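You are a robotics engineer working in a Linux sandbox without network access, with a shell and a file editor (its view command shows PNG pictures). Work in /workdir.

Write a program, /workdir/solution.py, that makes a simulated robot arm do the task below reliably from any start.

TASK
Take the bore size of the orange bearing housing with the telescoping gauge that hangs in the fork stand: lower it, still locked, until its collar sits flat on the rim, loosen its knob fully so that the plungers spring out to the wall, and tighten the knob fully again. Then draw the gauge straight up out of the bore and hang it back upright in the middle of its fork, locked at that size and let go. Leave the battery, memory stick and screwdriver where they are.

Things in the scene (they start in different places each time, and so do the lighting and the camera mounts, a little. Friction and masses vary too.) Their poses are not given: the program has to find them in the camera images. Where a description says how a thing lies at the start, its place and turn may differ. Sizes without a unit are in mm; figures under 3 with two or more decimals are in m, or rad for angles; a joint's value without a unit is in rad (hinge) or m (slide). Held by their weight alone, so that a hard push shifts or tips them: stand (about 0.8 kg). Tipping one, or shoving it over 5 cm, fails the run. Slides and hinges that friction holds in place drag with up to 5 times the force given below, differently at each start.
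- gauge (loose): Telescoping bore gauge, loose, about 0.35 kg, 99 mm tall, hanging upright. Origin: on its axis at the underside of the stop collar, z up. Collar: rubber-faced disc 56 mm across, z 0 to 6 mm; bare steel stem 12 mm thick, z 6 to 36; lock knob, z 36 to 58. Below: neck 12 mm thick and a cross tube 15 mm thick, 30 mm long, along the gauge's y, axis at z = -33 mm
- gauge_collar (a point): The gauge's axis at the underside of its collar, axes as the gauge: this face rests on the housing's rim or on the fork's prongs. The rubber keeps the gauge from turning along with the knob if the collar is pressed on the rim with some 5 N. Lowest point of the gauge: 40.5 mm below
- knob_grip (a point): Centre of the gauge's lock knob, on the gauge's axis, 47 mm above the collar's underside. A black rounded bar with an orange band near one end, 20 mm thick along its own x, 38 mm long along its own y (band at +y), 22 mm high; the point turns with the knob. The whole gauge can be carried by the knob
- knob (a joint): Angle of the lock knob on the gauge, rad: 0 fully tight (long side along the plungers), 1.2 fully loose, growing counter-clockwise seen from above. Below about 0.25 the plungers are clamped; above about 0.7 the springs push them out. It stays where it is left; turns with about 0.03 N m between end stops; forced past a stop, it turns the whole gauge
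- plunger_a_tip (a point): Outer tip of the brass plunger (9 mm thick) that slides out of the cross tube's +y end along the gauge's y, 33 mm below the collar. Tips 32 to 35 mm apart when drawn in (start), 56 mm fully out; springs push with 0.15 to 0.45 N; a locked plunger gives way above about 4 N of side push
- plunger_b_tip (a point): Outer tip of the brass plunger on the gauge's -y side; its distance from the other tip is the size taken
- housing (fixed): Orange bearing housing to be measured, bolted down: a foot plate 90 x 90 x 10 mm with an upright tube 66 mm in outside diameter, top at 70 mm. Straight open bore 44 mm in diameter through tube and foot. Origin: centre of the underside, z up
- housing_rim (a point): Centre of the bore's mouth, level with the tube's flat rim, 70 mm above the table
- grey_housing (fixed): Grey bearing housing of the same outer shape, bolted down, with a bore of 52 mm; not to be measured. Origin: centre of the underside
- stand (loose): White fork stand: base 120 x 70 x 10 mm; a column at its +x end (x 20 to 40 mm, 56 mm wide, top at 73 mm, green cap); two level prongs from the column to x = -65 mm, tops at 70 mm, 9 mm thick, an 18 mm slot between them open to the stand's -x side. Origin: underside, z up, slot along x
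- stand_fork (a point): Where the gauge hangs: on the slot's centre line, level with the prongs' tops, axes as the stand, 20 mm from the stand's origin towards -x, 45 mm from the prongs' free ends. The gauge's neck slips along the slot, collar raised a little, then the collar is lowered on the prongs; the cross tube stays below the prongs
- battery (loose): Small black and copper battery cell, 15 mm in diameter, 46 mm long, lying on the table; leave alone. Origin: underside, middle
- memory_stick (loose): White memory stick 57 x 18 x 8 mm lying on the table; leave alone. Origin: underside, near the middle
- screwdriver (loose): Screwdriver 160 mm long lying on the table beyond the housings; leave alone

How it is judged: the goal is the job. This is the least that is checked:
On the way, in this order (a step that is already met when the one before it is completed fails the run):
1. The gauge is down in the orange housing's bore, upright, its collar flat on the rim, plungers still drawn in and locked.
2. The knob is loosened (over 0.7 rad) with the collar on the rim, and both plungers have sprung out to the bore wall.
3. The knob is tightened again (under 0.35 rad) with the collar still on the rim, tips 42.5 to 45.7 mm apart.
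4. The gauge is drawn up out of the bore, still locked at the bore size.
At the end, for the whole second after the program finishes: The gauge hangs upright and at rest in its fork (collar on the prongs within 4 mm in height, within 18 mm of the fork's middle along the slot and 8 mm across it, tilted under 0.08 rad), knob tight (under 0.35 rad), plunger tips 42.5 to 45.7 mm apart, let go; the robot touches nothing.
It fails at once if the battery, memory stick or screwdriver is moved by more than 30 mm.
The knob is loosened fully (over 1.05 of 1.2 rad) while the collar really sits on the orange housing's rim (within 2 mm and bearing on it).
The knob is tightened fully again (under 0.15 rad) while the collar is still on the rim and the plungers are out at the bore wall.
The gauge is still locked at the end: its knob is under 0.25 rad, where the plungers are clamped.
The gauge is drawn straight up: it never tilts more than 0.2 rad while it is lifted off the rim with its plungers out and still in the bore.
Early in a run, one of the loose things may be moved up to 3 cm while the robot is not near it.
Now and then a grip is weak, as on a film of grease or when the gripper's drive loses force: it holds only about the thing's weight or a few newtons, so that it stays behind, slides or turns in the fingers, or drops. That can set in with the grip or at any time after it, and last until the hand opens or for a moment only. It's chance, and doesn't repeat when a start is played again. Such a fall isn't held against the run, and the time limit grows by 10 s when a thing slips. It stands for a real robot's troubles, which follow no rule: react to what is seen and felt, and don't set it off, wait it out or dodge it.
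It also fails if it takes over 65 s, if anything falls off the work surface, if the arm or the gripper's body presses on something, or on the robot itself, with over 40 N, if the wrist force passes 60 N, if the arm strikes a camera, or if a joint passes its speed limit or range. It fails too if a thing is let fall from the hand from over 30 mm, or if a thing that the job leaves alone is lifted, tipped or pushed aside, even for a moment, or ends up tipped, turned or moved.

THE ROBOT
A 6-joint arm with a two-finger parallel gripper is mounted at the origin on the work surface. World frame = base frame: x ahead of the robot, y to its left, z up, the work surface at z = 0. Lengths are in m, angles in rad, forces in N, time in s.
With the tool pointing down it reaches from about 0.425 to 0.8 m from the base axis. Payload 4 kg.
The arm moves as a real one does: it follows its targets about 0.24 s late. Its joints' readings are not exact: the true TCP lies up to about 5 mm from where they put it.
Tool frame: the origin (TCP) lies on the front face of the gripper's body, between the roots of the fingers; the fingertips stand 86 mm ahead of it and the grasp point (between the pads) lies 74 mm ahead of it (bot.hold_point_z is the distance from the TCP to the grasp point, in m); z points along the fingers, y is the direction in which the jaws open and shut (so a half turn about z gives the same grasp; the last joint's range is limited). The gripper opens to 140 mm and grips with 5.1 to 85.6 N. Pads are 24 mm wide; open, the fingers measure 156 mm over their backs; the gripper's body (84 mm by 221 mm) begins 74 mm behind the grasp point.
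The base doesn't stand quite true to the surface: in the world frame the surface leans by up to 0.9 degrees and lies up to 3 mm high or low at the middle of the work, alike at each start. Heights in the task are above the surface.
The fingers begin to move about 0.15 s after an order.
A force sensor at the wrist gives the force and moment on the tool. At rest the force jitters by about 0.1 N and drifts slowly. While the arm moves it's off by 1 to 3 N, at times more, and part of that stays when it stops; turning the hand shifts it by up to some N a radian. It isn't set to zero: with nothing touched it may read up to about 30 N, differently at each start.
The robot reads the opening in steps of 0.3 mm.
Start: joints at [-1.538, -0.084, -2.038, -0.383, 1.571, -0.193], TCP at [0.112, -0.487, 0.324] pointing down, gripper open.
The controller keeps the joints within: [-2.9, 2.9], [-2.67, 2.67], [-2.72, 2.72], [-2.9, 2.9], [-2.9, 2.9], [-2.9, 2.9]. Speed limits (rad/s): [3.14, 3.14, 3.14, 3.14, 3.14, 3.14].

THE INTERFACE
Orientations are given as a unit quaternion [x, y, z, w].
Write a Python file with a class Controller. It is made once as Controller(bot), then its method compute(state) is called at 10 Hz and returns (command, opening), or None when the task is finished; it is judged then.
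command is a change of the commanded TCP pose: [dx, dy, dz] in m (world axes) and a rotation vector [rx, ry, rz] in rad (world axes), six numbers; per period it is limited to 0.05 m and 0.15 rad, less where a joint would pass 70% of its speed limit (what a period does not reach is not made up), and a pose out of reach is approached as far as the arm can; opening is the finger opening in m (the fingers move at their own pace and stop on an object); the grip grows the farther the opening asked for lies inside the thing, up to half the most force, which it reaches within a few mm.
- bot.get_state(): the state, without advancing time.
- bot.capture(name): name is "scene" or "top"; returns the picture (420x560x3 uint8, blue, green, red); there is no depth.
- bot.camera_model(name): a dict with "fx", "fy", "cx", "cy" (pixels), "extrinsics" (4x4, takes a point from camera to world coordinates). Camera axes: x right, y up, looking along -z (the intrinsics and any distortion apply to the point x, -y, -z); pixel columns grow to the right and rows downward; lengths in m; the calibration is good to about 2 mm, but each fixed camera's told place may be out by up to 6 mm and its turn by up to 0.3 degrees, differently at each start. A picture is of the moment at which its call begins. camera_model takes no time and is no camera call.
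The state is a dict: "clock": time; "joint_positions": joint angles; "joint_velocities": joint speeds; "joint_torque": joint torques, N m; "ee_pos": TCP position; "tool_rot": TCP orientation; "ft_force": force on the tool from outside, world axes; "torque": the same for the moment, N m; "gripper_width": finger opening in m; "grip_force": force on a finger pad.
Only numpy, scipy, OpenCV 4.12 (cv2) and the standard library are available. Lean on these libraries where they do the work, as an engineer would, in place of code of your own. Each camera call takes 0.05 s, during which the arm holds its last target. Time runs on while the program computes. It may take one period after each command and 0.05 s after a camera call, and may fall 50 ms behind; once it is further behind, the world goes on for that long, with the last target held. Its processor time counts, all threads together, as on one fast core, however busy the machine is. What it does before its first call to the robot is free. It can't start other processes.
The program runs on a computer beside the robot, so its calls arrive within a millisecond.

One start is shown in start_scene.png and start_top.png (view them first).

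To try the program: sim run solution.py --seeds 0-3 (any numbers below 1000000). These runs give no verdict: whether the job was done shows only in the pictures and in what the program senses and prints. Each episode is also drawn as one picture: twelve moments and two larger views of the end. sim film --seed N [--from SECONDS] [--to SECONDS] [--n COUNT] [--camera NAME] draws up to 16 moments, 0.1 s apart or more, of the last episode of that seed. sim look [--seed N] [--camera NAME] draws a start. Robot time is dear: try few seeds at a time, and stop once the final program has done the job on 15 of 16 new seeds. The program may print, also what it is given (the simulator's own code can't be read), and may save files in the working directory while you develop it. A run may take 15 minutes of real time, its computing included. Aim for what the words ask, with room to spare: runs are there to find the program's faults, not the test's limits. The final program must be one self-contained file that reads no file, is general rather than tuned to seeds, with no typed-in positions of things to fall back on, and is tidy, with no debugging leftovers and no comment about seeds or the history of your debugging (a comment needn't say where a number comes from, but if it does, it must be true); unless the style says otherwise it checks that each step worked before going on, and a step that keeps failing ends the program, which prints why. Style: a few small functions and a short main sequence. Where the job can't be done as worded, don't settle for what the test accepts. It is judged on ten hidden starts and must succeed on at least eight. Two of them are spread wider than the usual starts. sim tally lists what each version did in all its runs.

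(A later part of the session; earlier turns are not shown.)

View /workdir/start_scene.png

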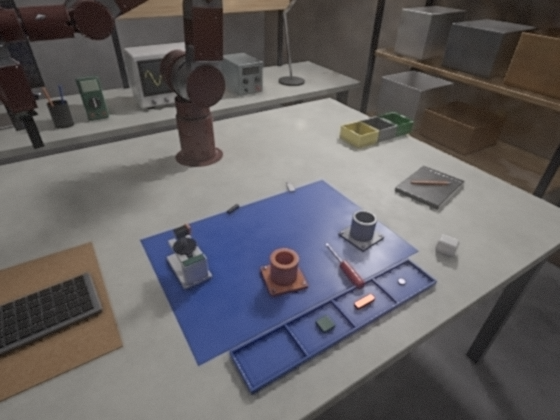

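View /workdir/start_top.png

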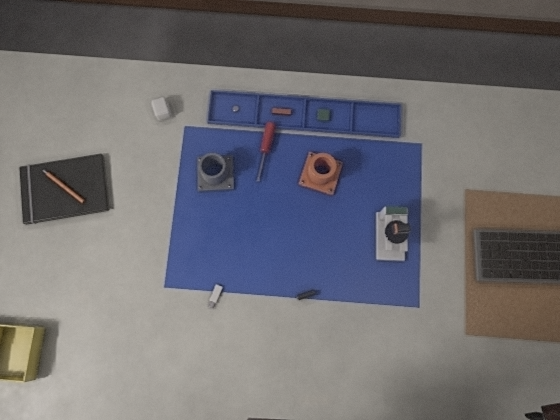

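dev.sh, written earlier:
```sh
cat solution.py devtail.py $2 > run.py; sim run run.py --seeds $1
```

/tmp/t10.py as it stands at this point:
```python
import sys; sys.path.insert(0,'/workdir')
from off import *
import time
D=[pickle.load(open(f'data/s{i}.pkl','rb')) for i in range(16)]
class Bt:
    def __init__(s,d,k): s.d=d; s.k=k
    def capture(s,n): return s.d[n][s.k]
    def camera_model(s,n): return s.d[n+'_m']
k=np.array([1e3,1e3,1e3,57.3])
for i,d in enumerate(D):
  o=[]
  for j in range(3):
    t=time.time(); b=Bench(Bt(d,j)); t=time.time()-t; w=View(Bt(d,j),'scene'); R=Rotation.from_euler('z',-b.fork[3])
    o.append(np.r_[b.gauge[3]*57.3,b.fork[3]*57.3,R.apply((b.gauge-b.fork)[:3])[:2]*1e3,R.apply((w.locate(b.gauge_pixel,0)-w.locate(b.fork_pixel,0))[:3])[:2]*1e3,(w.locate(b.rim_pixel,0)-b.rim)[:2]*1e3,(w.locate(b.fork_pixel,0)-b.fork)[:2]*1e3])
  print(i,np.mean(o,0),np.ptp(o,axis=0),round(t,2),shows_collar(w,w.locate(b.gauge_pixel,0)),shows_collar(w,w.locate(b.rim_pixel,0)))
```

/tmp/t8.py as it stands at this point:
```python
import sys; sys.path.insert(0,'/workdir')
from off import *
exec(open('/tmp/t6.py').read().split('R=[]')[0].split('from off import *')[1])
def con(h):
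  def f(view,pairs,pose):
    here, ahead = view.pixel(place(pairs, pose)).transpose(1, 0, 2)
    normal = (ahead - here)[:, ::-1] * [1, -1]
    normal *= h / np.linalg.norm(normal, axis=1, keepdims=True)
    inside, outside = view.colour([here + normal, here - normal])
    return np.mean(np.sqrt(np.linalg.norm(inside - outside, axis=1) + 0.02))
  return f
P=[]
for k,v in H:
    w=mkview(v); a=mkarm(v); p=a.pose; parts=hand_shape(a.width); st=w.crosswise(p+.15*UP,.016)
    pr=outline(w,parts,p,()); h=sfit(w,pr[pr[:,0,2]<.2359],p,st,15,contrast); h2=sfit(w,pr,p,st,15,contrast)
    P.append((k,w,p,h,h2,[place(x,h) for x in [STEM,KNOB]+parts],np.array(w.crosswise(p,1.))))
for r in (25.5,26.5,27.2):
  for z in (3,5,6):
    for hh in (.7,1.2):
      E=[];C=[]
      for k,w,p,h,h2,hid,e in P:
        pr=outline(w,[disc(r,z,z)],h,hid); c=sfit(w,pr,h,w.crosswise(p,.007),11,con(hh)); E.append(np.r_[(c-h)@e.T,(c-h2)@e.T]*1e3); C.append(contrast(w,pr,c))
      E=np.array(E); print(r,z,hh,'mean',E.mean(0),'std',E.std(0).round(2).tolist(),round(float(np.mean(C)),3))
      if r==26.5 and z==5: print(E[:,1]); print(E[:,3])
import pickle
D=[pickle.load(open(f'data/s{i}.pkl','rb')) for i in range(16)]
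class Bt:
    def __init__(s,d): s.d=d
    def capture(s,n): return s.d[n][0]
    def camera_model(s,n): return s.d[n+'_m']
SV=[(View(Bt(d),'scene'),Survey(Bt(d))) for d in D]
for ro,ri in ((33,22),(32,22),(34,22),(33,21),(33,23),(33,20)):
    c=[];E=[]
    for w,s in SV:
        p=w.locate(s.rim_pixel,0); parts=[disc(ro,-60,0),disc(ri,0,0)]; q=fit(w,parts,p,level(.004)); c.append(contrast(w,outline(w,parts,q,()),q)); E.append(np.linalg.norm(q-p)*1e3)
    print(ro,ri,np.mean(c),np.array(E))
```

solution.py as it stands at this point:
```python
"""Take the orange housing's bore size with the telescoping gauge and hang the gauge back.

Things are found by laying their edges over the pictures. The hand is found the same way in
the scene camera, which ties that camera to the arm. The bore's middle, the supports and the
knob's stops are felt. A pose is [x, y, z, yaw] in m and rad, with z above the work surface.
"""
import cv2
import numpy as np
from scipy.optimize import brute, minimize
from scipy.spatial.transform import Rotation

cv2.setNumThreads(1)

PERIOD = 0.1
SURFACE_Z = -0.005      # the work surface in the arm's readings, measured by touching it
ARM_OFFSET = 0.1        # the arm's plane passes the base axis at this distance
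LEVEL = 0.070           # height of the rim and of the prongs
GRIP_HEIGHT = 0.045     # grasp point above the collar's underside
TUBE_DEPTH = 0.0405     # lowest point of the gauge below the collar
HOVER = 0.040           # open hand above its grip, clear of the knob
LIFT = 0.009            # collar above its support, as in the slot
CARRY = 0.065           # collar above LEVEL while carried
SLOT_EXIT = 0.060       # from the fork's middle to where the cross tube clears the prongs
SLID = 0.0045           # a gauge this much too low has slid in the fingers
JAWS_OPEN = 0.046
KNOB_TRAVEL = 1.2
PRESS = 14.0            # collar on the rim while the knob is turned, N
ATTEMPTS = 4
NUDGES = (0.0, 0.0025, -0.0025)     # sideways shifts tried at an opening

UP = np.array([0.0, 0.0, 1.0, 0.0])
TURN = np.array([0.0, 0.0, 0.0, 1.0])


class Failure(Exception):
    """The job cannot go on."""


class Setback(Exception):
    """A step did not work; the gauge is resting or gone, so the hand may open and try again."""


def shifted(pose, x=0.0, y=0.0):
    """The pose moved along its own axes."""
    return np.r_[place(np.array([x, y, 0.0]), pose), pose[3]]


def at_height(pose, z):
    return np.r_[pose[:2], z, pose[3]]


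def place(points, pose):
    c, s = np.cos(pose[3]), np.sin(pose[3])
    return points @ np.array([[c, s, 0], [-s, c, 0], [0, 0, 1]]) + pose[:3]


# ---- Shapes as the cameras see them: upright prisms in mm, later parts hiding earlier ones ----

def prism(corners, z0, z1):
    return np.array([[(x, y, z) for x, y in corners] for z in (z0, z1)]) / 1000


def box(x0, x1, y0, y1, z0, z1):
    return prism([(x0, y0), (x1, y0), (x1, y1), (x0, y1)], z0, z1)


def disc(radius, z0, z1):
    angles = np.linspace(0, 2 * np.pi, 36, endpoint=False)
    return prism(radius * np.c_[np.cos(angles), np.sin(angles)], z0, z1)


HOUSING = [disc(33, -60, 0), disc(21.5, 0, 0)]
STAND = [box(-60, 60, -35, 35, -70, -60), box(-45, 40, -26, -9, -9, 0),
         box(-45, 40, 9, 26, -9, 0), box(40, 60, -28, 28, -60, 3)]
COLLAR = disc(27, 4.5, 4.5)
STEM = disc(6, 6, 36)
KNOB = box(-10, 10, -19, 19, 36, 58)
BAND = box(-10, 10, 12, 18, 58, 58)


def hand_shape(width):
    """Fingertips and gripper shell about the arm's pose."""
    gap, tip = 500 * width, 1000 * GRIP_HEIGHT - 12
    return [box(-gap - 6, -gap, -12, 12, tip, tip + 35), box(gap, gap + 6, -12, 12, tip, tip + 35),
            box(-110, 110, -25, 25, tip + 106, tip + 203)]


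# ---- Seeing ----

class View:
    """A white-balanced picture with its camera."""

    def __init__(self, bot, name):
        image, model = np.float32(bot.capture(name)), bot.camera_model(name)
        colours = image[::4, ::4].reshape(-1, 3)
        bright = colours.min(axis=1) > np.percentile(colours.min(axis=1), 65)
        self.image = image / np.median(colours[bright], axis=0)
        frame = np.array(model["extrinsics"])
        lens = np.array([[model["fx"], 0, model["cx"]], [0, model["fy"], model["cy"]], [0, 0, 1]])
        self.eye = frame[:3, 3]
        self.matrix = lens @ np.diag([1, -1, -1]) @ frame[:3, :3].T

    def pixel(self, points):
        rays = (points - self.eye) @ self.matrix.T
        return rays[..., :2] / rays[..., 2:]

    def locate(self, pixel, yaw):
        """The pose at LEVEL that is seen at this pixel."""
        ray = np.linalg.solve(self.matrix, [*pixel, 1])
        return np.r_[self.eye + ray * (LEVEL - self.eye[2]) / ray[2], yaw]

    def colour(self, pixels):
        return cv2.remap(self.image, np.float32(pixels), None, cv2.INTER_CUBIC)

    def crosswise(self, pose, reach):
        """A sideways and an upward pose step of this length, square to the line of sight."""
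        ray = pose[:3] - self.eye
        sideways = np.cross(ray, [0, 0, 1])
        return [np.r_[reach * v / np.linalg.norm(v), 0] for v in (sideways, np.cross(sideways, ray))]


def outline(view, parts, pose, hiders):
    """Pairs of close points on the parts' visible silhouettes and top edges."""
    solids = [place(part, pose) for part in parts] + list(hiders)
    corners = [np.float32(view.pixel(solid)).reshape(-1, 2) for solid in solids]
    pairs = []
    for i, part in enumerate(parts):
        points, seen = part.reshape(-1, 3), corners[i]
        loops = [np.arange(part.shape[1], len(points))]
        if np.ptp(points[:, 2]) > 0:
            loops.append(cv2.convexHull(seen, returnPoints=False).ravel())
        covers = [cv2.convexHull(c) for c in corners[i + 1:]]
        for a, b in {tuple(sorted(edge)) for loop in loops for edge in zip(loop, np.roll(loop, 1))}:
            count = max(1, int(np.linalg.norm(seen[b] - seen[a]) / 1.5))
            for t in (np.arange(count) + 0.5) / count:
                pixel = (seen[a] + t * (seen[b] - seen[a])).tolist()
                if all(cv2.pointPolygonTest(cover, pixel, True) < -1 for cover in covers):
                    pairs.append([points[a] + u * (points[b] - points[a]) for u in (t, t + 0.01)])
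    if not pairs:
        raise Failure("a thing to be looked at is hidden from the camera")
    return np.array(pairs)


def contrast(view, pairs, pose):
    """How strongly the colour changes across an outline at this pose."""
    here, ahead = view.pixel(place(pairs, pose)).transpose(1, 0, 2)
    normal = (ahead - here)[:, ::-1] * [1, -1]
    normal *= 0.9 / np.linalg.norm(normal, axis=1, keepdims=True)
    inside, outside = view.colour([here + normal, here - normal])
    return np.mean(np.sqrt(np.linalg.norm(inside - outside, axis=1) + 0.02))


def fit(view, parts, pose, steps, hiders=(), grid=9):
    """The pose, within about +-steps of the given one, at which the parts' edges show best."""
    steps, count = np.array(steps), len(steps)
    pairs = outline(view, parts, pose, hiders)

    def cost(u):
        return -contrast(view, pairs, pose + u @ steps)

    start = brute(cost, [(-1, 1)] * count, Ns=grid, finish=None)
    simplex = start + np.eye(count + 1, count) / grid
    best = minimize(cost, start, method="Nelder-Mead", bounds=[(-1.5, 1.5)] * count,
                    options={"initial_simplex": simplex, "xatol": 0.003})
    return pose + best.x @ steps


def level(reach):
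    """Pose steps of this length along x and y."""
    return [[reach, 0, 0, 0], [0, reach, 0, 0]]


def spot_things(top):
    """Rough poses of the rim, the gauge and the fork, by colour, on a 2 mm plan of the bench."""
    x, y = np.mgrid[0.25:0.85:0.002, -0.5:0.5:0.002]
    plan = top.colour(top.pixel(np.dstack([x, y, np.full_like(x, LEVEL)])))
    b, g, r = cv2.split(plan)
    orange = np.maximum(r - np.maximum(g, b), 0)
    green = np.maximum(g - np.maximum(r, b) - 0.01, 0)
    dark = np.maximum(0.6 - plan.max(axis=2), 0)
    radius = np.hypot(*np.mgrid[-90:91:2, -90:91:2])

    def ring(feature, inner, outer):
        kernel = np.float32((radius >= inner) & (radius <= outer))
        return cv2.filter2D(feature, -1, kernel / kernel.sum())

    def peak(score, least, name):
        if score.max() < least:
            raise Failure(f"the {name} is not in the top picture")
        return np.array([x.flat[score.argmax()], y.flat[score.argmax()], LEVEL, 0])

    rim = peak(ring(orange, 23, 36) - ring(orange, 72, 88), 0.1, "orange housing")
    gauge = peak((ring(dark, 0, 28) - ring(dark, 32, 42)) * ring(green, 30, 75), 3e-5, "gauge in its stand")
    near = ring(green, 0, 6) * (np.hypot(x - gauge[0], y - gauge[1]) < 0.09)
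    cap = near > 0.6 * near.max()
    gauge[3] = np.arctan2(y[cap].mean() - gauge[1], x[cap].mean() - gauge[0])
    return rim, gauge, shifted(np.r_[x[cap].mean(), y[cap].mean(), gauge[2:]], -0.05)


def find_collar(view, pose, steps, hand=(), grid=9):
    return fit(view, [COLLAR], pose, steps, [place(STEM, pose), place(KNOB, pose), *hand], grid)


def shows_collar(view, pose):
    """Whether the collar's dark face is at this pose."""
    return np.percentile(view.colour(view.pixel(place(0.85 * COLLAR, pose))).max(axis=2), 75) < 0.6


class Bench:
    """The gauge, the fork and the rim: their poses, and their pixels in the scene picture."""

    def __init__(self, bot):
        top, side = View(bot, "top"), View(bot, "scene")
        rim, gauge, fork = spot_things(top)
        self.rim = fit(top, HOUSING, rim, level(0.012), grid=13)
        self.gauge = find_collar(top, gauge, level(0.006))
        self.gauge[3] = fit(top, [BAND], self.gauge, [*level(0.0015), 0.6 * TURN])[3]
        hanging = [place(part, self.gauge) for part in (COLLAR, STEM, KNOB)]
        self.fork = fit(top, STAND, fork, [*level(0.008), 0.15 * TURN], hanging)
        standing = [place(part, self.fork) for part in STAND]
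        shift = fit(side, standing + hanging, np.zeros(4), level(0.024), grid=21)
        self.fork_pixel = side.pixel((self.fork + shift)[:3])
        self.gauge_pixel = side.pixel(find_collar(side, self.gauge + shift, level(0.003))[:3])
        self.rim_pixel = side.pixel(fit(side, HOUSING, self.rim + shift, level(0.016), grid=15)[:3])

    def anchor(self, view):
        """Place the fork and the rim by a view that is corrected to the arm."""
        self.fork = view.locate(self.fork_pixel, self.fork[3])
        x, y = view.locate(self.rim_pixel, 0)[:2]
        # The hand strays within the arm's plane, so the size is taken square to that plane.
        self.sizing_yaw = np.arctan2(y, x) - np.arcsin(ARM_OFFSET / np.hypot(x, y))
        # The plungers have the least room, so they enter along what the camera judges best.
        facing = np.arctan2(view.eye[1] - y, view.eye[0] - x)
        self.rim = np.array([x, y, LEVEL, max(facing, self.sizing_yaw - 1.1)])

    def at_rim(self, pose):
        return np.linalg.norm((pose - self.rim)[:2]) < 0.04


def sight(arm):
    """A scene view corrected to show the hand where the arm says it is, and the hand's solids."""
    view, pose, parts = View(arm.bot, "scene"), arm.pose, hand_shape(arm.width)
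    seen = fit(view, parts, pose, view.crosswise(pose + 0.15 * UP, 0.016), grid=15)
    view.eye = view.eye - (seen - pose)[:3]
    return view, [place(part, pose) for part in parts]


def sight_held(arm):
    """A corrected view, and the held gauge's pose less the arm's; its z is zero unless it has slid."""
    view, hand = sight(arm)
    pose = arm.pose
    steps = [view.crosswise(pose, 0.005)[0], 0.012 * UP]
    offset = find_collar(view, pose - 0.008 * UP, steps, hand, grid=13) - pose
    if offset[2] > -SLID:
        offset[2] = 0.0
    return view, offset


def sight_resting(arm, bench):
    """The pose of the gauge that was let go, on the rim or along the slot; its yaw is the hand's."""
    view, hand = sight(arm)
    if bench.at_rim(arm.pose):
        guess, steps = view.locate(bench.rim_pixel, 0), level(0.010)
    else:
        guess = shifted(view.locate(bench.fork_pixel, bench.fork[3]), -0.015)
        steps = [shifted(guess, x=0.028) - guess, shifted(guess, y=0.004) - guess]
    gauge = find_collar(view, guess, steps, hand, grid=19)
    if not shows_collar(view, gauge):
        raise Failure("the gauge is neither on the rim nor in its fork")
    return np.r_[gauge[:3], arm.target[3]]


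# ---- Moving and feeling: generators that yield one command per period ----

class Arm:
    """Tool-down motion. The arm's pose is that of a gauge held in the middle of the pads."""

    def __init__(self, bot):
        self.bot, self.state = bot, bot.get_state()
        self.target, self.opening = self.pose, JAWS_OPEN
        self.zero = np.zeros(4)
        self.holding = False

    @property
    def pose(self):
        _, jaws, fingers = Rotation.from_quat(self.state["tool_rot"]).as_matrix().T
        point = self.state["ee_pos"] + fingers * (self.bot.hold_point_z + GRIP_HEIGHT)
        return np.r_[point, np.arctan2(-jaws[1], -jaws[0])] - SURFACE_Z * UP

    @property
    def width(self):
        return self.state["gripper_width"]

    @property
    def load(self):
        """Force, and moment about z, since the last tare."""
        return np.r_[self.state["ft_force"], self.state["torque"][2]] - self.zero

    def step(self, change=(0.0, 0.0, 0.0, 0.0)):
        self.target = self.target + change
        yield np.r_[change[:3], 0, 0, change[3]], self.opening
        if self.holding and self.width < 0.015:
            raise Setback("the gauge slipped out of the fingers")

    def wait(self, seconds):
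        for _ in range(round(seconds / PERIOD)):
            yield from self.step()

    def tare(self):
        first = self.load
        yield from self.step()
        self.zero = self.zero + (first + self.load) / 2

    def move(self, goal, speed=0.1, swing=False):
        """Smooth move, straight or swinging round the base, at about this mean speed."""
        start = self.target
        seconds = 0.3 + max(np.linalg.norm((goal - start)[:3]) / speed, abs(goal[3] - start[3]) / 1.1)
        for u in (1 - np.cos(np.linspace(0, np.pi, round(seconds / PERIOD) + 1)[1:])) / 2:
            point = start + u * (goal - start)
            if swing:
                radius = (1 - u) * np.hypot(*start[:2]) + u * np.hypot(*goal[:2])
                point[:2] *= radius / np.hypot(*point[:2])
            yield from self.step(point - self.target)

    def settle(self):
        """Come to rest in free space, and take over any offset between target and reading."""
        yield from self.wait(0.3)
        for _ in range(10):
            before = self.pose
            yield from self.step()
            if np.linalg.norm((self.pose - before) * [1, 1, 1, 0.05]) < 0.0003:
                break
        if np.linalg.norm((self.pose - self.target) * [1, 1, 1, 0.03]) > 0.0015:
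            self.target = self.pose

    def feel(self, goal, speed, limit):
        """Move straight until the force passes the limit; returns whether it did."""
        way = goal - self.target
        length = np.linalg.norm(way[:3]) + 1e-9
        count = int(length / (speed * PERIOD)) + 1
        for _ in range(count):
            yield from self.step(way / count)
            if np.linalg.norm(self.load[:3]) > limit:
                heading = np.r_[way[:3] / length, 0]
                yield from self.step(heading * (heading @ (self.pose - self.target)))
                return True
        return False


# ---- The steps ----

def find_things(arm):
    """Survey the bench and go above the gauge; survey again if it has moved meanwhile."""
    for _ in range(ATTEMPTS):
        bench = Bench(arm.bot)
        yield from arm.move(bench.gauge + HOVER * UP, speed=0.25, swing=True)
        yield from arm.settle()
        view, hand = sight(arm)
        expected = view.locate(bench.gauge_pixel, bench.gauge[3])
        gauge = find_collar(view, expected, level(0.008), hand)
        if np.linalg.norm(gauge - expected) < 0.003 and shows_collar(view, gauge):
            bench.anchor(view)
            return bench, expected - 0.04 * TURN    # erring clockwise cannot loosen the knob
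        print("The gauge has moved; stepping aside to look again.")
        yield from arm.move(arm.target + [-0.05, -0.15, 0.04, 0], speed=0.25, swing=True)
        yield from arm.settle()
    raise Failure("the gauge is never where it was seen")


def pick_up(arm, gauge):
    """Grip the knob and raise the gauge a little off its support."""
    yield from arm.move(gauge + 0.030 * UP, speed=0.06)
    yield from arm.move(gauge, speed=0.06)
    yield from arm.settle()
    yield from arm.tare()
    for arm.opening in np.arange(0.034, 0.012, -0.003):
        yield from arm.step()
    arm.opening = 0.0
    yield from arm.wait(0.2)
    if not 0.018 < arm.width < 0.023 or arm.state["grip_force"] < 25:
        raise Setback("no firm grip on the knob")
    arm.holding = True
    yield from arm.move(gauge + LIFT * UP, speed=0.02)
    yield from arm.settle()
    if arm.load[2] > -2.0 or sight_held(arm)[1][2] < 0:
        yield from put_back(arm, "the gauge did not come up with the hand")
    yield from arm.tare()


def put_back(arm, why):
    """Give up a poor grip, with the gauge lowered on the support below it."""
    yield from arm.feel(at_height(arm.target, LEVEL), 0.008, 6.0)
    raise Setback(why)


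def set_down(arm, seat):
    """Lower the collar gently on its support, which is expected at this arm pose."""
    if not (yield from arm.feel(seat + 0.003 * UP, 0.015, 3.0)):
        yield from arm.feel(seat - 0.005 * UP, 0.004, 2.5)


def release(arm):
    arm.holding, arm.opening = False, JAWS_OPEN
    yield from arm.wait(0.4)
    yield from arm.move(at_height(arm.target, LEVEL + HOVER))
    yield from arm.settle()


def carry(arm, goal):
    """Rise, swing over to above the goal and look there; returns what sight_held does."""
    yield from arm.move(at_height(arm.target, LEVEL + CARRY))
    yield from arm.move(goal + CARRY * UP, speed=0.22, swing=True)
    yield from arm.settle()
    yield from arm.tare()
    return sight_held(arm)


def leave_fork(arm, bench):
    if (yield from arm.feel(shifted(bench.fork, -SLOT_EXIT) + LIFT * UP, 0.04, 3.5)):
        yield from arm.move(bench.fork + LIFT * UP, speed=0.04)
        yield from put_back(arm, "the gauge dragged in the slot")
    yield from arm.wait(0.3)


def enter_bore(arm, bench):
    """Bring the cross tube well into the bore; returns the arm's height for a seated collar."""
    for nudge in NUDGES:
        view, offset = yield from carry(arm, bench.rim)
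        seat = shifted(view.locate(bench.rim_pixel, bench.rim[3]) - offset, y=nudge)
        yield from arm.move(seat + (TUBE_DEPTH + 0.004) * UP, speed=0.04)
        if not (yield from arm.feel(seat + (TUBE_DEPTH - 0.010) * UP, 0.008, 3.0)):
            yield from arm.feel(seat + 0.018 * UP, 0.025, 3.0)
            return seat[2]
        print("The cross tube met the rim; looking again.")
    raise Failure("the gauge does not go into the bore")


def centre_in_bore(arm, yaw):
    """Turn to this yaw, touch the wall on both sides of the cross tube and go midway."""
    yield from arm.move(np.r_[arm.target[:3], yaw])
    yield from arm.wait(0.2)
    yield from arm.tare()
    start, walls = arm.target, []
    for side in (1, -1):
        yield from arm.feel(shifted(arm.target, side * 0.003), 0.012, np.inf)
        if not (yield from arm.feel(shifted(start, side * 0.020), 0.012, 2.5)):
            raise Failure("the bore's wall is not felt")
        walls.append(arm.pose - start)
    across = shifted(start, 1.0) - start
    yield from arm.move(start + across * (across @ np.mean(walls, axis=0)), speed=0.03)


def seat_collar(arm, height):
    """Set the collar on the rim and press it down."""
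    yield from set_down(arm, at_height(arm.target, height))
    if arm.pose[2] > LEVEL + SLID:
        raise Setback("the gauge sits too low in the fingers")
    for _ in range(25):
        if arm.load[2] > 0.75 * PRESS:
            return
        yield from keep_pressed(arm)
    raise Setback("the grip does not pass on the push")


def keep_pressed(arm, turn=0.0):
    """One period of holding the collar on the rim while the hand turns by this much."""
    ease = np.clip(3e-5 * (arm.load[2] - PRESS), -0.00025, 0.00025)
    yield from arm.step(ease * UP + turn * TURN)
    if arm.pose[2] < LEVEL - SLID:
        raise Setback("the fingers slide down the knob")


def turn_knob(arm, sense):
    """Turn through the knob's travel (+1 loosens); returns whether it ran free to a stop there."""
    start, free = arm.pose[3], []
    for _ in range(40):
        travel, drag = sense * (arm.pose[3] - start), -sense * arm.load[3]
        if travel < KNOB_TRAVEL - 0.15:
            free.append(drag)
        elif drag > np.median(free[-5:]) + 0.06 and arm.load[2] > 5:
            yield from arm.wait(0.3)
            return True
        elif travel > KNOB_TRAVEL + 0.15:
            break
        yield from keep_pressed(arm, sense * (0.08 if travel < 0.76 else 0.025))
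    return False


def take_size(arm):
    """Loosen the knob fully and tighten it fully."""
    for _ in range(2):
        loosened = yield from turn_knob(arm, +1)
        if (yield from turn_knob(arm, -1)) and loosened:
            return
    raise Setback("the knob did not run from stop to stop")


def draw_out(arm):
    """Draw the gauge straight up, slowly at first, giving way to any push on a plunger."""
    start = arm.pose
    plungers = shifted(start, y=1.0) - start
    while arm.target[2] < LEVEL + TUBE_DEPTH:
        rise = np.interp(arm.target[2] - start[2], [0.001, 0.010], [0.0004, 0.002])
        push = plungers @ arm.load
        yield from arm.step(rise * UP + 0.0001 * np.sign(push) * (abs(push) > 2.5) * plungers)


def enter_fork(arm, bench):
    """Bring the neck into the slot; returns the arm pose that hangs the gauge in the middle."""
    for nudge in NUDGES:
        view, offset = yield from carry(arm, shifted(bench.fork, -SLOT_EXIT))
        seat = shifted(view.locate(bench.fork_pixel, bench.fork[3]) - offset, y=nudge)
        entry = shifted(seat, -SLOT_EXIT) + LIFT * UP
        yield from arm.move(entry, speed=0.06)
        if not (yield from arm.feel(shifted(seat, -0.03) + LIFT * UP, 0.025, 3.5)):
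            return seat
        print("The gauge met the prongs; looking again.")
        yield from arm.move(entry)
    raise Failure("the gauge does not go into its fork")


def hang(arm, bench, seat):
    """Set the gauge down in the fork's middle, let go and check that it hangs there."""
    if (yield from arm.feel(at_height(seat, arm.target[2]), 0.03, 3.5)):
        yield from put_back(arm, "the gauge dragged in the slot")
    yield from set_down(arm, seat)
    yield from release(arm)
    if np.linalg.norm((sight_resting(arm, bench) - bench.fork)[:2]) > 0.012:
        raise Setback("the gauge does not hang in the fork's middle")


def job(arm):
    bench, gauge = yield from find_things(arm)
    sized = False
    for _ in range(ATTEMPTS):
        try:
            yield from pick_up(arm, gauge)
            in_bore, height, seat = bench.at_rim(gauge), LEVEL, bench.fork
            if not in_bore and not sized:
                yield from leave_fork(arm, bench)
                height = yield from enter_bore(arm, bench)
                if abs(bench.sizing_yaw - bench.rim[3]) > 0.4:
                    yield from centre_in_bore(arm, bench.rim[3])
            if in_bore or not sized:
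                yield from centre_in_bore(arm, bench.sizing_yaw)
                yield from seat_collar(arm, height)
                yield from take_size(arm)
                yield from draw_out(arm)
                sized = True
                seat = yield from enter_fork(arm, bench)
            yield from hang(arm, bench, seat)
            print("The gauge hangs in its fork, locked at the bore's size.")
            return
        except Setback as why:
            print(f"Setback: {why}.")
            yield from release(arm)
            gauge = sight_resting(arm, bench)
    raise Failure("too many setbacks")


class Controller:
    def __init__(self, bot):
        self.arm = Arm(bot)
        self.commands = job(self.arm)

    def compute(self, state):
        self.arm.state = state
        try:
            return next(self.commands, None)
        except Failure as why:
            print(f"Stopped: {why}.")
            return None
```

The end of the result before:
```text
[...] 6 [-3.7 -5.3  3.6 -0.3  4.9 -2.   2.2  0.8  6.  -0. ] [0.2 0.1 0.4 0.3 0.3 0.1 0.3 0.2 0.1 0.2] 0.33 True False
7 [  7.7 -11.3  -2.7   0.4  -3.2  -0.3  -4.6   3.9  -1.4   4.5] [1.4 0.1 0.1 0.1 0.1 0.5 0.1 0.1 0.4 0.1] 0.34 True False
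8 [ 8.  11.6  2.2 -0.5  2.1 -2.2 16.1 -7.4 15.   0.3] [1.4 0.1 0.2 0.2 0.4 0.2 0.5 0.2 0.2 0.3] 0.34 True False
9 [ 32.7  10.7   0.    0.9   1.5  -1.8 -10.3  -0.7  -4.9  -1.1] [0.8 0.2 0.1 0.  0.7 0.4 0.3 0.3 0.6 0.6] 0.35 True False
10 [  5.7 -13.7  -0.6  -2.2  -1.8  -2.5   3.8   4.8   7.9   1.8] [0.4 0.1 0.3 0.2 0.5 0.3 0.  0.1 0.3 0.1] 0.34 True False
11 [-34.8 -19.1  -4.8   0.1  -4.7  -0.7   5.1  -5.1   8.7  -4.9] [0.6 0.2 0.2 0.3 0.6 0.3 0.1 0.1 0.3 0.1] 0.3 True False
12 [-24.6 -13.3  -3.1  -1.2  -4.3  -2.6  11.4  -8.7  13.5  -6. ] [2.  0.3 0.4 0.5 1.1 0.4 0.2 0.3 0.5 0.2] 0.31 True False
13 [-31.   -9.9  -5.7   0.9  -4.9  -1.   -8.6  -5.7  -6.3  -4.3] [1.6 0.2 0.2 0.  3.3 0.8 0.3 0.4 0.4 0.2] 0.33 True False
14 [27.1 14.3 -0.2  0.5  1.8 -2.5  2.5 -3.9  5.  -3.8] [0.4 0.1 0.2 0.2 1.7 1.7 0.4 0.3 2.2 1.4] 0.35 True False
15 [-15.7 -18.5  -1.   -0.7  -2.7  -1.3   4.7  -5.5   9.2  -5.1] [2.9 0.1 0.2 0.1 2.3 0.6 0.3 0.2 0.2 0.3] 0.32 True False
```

```bash
cd /workdir; cat > /tmp/t11.py <<'E'
import sys; sys.path.insert(0,'/workdir')
exec(open('/tmp/t10.py').read().split('k=np.array')[0])
exec('def sfit'+open('/tmp/t6.py').read().split('R=[]')[0].split('def sfit')[1])
L=[]
for d in D:
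    b=Bench(Bt(d,0)); w=View(Bt(d,0),'scene'); g=w.locate(b.fork_pixel,0)+(b.gauge-b.fork)*[1,1,0,0]; g[3]=b.gauge[3]; L.append((b,w,g,View(Bt(d,0),'top'),View(Bt(d,1),'top'),View(Bt(d,2),'top')))
def inner(view,pairs,pose):
    here,ahead=view.pixel(place(pairs,pose)).transpose(1,0,2)
    i=view.colour([here])[0].max(1); return -np.mean(i**2)
for name,r,z,fn in (('c',27,4.5,contrast),('c',27,6,contrast),('c',27.5,6,contrast),('s',27,6,signed),('in',27,6,inner),('in',28,6,inner),('in',26,6,inner),('in',27,4.5,inner)):
  for far in (0,1):
    E=[]
    for b,w,g,*_ in L:
        pr=outline(w,[disc(r,z,z)],g,[place(STEM,g),place(KNOB,g)])
        if far:
            d=(w.eye-g[:3])[:2]; d/=np.linalg.norm(d); pr=pr[(place(pr[:,0],g)-g[:3])[:,:2]@d<.008]
        E.append((sfit(w,pr,g,w.crosswise(g,.005),9,fn)-g)@np.array(w.crosswise(g,1.)).T*1e3)
    print(name,r,z,far,np.mean(E,0),np.std(E,0))
for i,(b,w,g,*T) in enumerate(L):
    o=[]
    for t in T:
        G=b.gauge
        top=box(-10,10,-19,19,58,58)
        o.append([fit(t,[BAND],G,[*level(.0007),.6*TURN])[3],fit(t,[box(-9.5,9.5,-18,18,58,58),BAND],G,[*level(.0007),.6*TURN],grid=11)[3],fit(t,[box(-10,10,-19,12,58,58),BAND],G,[*level(.001),.6*TURN],grid=11)[3],fit(t,[box(-11,11,12.5,17.5,58,58)],G,[*level(.001),.6*TURN],grid=11)[3]])
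    print(i,*(np.array(o).T*57.3))
E
python3 /tmp/t11.py
```

```text
c 27 4.5 0 [-1.  -0.3] [0.8 1.1]
c 27 4.5 1 [-0.5  1.2] [0.6 0.9]
c 27 6 0 [-0.9 -1.6] [0.8 1. ]
c 27 6 1 [-0.5 -0. ] [0.6 0.9]
c 27.5 6 0 [-0.7 -1.8] [0.7 0.8]
c 27.5 6 1 [-0.5 -0.4] [0.7 0.9]
s 27 6 0 [-0.9 -1.3] [1.  1.3]
s 27 6 1 [-0.6 -0.2] [0.8 0.8]
in 27 6 0 [ 0.6 -1.3] [1.6 0.8]
in 27 6 1 [ 2.  -4.6] [4.6 1.5]
in 28 6 0 [ 0.8 -0.5] [4.3 1.6]
in 28 6 1 [ 2.2 -5.8] [4.7 1.8]
in 26 6 0 [-0.3 -1.4] [0.6 0.6]
in 26 6 1 [ 0.8 -3.6] [3.2 1.4]
in 27 4.5 0 [ 0.3 -0.3] [1.1 0.7]
in 27 4.5 1 [ 1.4 -3.7] [3.3 1.2]
0 [-2.1 -2.1 -3. ] [-3.1 -3.7 -3. ] [-4.9 -5.  -6.3] [-2.  -2.4 -2.8]
1 [21.5 21.9 21.9] [19.2 19.7 19.2] [19.4 20.5 19.4] [22.2 22.7 22.6]
2 [-34.1 -34.2 -33.8] [-41.1 -44.9 -47.6] [-41.4 -42.7 -43.1] [-35.  -35.  -33.8]
3 [-8.8 -8.4 -8.5] [-7.2 -6.2 -7.2] [-6.8 -8.1 -6.6] [ -9.6  -9.1 -10. ]
4 [-25.3 -24.3 -24. ] [-27.4 -30.1 -26.2] [-30.9 -30.5 -31. ] [-11.  -27.  -27.9]
5 [-31.2 -31.  -31. ] [-28.1 -30.6 -27.4] [-29.3 -28.5 -30.7] [-31.  -30.2 -31. ]
6 [-3.7 -4.7 -3.7] [ -3.6 -11.1 -11.7] [-4.3 -5.9 -2.9] [-7.7 -7.1 -6. ]
7 [8.4 7.1 8.4] [8.4 9.2 8.4] [7.4 8.3 7.2] [7.3 7.9 7.4]
8 [8.3 8.5 8.2] [8.4 8.4 8.1] [ 7.5  8.2 16.3] [8.2 8.2 7.3]
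9 [31.5 30.9 30.9] [26.8 25.3 27.9] [28.2 28.  28.1] [32.4 32.5 32. ]
10 [5.9 6.  7. ] [5.7 5.5 5.8] [6.1 8.1 6.6] [5.5 5.3 6.6]
11 [-35.  -35.3 -34.9] [-35.4 -35.8 -35.5] [-32.2 -36.  -33.5] [-34.8 -34.9 -35.3]
12 [-25.1 -24.3 -24.3] [-26.6 -25.3 -23.4] [-25.5 -24.6 -26.3] [-26.7 -24.4 -28. ]
13 [-31.  -30.9 -31.9] [-31.5 -31.3 -31. ] [-31.6 -31.3 -30.6] [-29.2 -29.3 -29.4]
14 [25.8 25.2 25.2] [26.6 25.4 25.5] [27.9 24.5 26.8] [26.5 26.7 25.8]
15 [-18.  -16.  -15.8] [-18.3 -18.  -17.8] [-18.6 -18.5 -18.4] [-19.6 -19.9 -19.9]
```

```bash
cd /workdir; python3 - <<'E'
s=open('solution.py').read()
s=s.replace('level(0.0015), 0.6','level(0.0007), 0.6')
a=s.index('        hanging = [place(part, self.gauge)'); b=s.index('        self.rim_pixel = side')
s=s[:a]+'''        self.fork = fit(top, STAND, fork, [*level(0.008), 0.15 * TURN], self.gauge_solids())
        shift = self.fit_stand(side, level(0.024), grid=21)
        self.fork_pixel = side.pixel((self.fork + shift)[:3])
        self.gauge_pixel = side.pixel((self.gauge + shift)[:3])
'''+s[b:]
s=s.replace('''    def anchor(self, view):
        """Place the fork and the rim by a view that is corrected to the arm."""
''','''    def gauge_solids(self):
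        return [place(part, self.gauge) for part in (COLLAR, STEM, KNOB)]

    def fit_stand(self, view, steps, hand=(), grid=9):
        """How far the stand with the gauge in it appears from where it is taken to be."""
        solids = [place(part, self.fork) for part in STAND] + self.gauge_solids()
        return fit(view, solids, np.zeros(4), steps, hand, grid)

    def anchor(self, view):
        """Place all three by a view that is corrected to the arm."""
        self.gauge = view.locate(self.gauge_pixel, self.gauge[3])
''')
a=s.index('        expected = view.locate(bench.gauge_pixel'); b=s.index('        print("The gauge has moved')
s=s[:a]+'''        bench.anchor(view)
        moved = bench.fit_stand(view, view.crosswise(bench.gauge, 0.008), hand)
        if np.linalg.norm(moved) < 0.003 and shows_collar(view, bench.gauge):
            return bench
'''+s[b:]
s=s.replace('''    bench, gauge = yield from find_things(arm)
''','''    bench = yield from find_things(arm)
    gauge = bench.gauge - 0.04 * TURN    # jaws that err clockwise cannot loosen the knob
''')
open('solution.py','w').write(s)
E
cat >> devtail.py <<'E'
_fs = Bench.fit_stand
def _fs2(self, view, steps, hand=(), grid=9):
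    r = _fs(self, view, steps, hand, grid); print('stand', r[:3]*1e3, self.gauge*1e3); return r
Bench.fit_stand = _fs2
E
sh dev.sh 2,4,5,13 size.py
```

```text
seed 2: ran (50.83 s, 0.48 s of it while the program computed)
  peaks (forces smoothed over 0.04 s; joint_speed as a share of its limit): {'wrist_N': 20.54, 'joint_speed': 0.4}
  printed:
    stand [2.01 2.91 0.  ] [ 492.66 -222.94   70.   -565.75]
    stand [0.05 0.36 0.04] [ 488.77 -222.24   70.   -565.75]
    7.2 held [-0.71 -3.26  0.    0.  ] dz -0.9 [-0.13 -0.08 -3.82  0.01]
    13.6 held [1.58 1.41 0.   0.  ] dz 0.5 [ 0.09 -0.07  0.04 -0.  ]
    16.9-21.5 centre_in_bore  pose [ 543.87  355.26   88.63 -676.16] load [-0.06 -0.59  0.21  0.01]
    21.5-27.0 centre_in_bore  pose [540.96 349.74  87.75 423.01] load [ 0.22 -0.08 -0.28 -0.  ]
    27.0-30.0 seat_collar  pose [545.1  351.19  70.53 422.65] load [-5.11 -1.64 12.39 -0.04]
    30.0-32.7 turn_knob True pose [ 545.39  350.44   70.54 1673.58] load [-1.16 -0.27  9.51 -0.17]
    32.7-35.6 turn_knob True pose [546.88 350.9   70.66 380.61] load [2.98 0.9  9.61 0.15]
    35.6-39.0 draw_out  pose [544.36 351.35 106.86 372.96] load [ 0.16  0.17 -0.25 -0.01]
    [-0.63  1.65  0.18  0.01]
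    [ 0.5  -1.48  0.34 -0.01]
    SIZE 42.226642194492456 offset -0.10999126031041237
    Stopped: measured.
    data/r1799217710717278826.pkl
seed 4: ran (43.08 s, 0.33 s of it while the program computed)
  peaks (forces smoothed over 0.04 s; joint_speed as a share of its limit): {'wrist_N': 26.03, 'joint_speed': 0.29}
  printed:
    stand [-2.25 -4.17  0.  ] [ 643.93 -221.73   70.   -231.48]
    stand [-0.39 -0.24  0.31] [ 646.86 -227.12   70.   -231.48]
    7.8 held [-0.04 -0.16  0.    0.  ] dz -4.2 [-0.09 -0.15 -4.78 -0.  ]
    12.4 held [0.05 0.09 0.   0.  ] dz 1.4 [-0.02 -0.03 -0.02  0.  ]
    15.7-20.2 centre_in_bore  pose [ 597.22  -38.15   87.49 -233.4 ] load [ 0.42  0.11  0.   -0.  ]
    20.2-23.2 seat_collar  pose [ 601.2   -39.81   70.05 -233.33] load [-4.26  0.71 11.1   0.02]
    23.2-25.7 turn_knob True pose [603.65 -38.52  69.98 968.51] load [-2.02  4.16 16.01 -0.27]
    25.7-28.5 turn_knob True pose [ 601.07  -39.65   70.01 -299.73] load [-1.52 -0.1   9.42  0.13]
    28.5-31.3 draw_out  pose [ 600.66  -39.85  106.2  -308.65] load [ 0.38 -0.29 -0.24 -0.01]
    [0.48 1.53 0.01 0.02]
    [-0.46 -1.75  0.28  0.  ]
    SIZE 42.067258593648845 offset 0.35742212007196933
    Stopped: measured.
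    data/r1799217709254284463.pkl
seed 5: stopped at 65.00 s: out of time (65.0 s, 0.52 s of it while the program computed)
  peaks (forces smoothed over 0.04 s; joint_speed as a share of its limit): {'wrist_N': 31.6, 'joint_speed': 0.4}
  printed:
    stand [ 5.81 -4.69  0.  ] [ 483.88 -121.95   70.   -543.17]
    stand [-0.23 -0.36  0.11] [ 488.84 -124.06   70.   -543.17]
    7.5 held [-1.77 -4.61  0.    0.  ] dz -3.3 [-0.11 -0.31 -4.09 -0.01]
    13.2 held [-1.13 -1.11  0.    0.  ] dz -2.2 [-0.04 -0.08  0.01  0.  ]
    16.5-21.0 centre_in_bore  pose [ 474.09  329.8    88.35 -678.14] load [0.14 0.06 0.38 0.01]
    21.0-26.4 centre_in_bore  pose [472.29 323.58  87.63 420.67] load [ 0.75  0.03 -0.1  -0.01]
    26.4-29.3 seat_collar  pose [476.02 325.49  69.91 420.84] load [-3.81 -1.22 10.72 -0.04]
    29.3-32.3 turn_knob False pose [ 476.32  324.53   69.9  1771.61] load [ 0.9  -1.66  8.12  0.21]
    32.3-35.4 turn_knob False pose [477.74 326.3   69.9  401.41] load [ 2.73 -0.78 13.86  0.17]
    35.4-38.5 turn_knob False pose [ 476.13  325.24   69.88 1772.14] load [ 0.61 -2.33 10.72  0.17]
    38.5-41.6 turn_knob False pose [477.68 326.64  69.94 401.73] load [ 3.28 -0.26 13.22  0.16]
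    Setback: the knob did not run from stop to stop.
    47.3 held [-0.48 -0.47  0.    0.  ] dz -2.6 [ 0.12  0.17 -3.92 -0.01]
    47.5-51.0 centre_in_bore  pose [470.55 325.27  78.14 420.7 ] load [-0.2  -0.36 -0.22  0.01]
    51.0-53.4 seat_collar  pose [474.12 327.06  69.95 420.95] load [-4.61 -2.19 11.95 -0.01]
    53.4-56.5 turn_knob False pose [ 474.56  325.31   69.95 1795.62] load [-2.17 -2.3   9.5   0.2 ]
    56.5-59.6 turn_knob False pose [477.34 327.66  70.13 424.7 ] load [ 2.81  0.85 13.74  0.16]
    59.6-62.7 turn_knob False pose [ 475.62  325.23   69.85 1794.96] load [ 0.15 -2.58  9.47  0.21]
    data/r1799217726739978011.pkl
seed 13: ran (48.17 s, 0.52 s of it while the program computed)
  peaks (forces smoothed over 0.04 s; joint_speed as a share of its limit): {'wrist_N': 17.39, 'joint_speed': 0.37}
  printed:
    stand [-6.33 -4.41  0.  ] [ 599.68 -227.46   70.   -533.91]
    stand [-0.11  0.07  0.14] [ 590.97 -233.14   70.   -533.91]
    7.7 held [-0.76 -3.14  0.    0.  ] dz -0.3 [ 0.34 -0.12 -4.1   0.  ]
    12.9 held [-1.21 -1.48  0.    0.  ] dz -3.0 [ 0.03 -0.01  0.16 -0.  ]
    16.2-20.4 centre_in_bore  pose [ 667.47   59.3    88.06 -687.65] load [-0.56 -1.12 -0.26 -0.  ]
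    20.4-25.1 centre_in_bore  pose [664.56  57.29  87.62 -70.42] load [-0.11  0.17 -0.11 -0.  ]
    25.1-28.1 seat_collar  pose [668.41  55.96  70.56 -70.65] load [-5.68  0.39 12.4  -0.02]
    28.1-30.6 turn_knob True pose [ 668.59   55.48   70.56 1130.62] load [ 0.36 -0.65  8.94 -0.46]
    30.6-33.1 turn_knob True pose [669.28  55.85  70.55 -62.47] load [-3.53  0.85 13.61  0.02]
    33.1-36.5 draw_out  pose [667.77  56.2  107.5  -70.72] load [ 0.39 -0.22 -0.31 -0.02]
    [0.27 1.66 0.04 0.02]
    [ 0.04 -1.62  0.57 -0.01]
    SIZE 42.57203938972894 offset 0.10804727275321585
    Stopped: measured.
    data/r1799217708268930632.pkl
seed 2 drawn, picture: /workdir/pics/film_28_2.png
seed 4 drawn, picture: /workdir/pics/film_28_4.png
seed 5 drawn, picture: /workdir/pics/film_28_5.png
seed 13 drawn, picture: /workdir/pics/film_28_13.png
4 run
```

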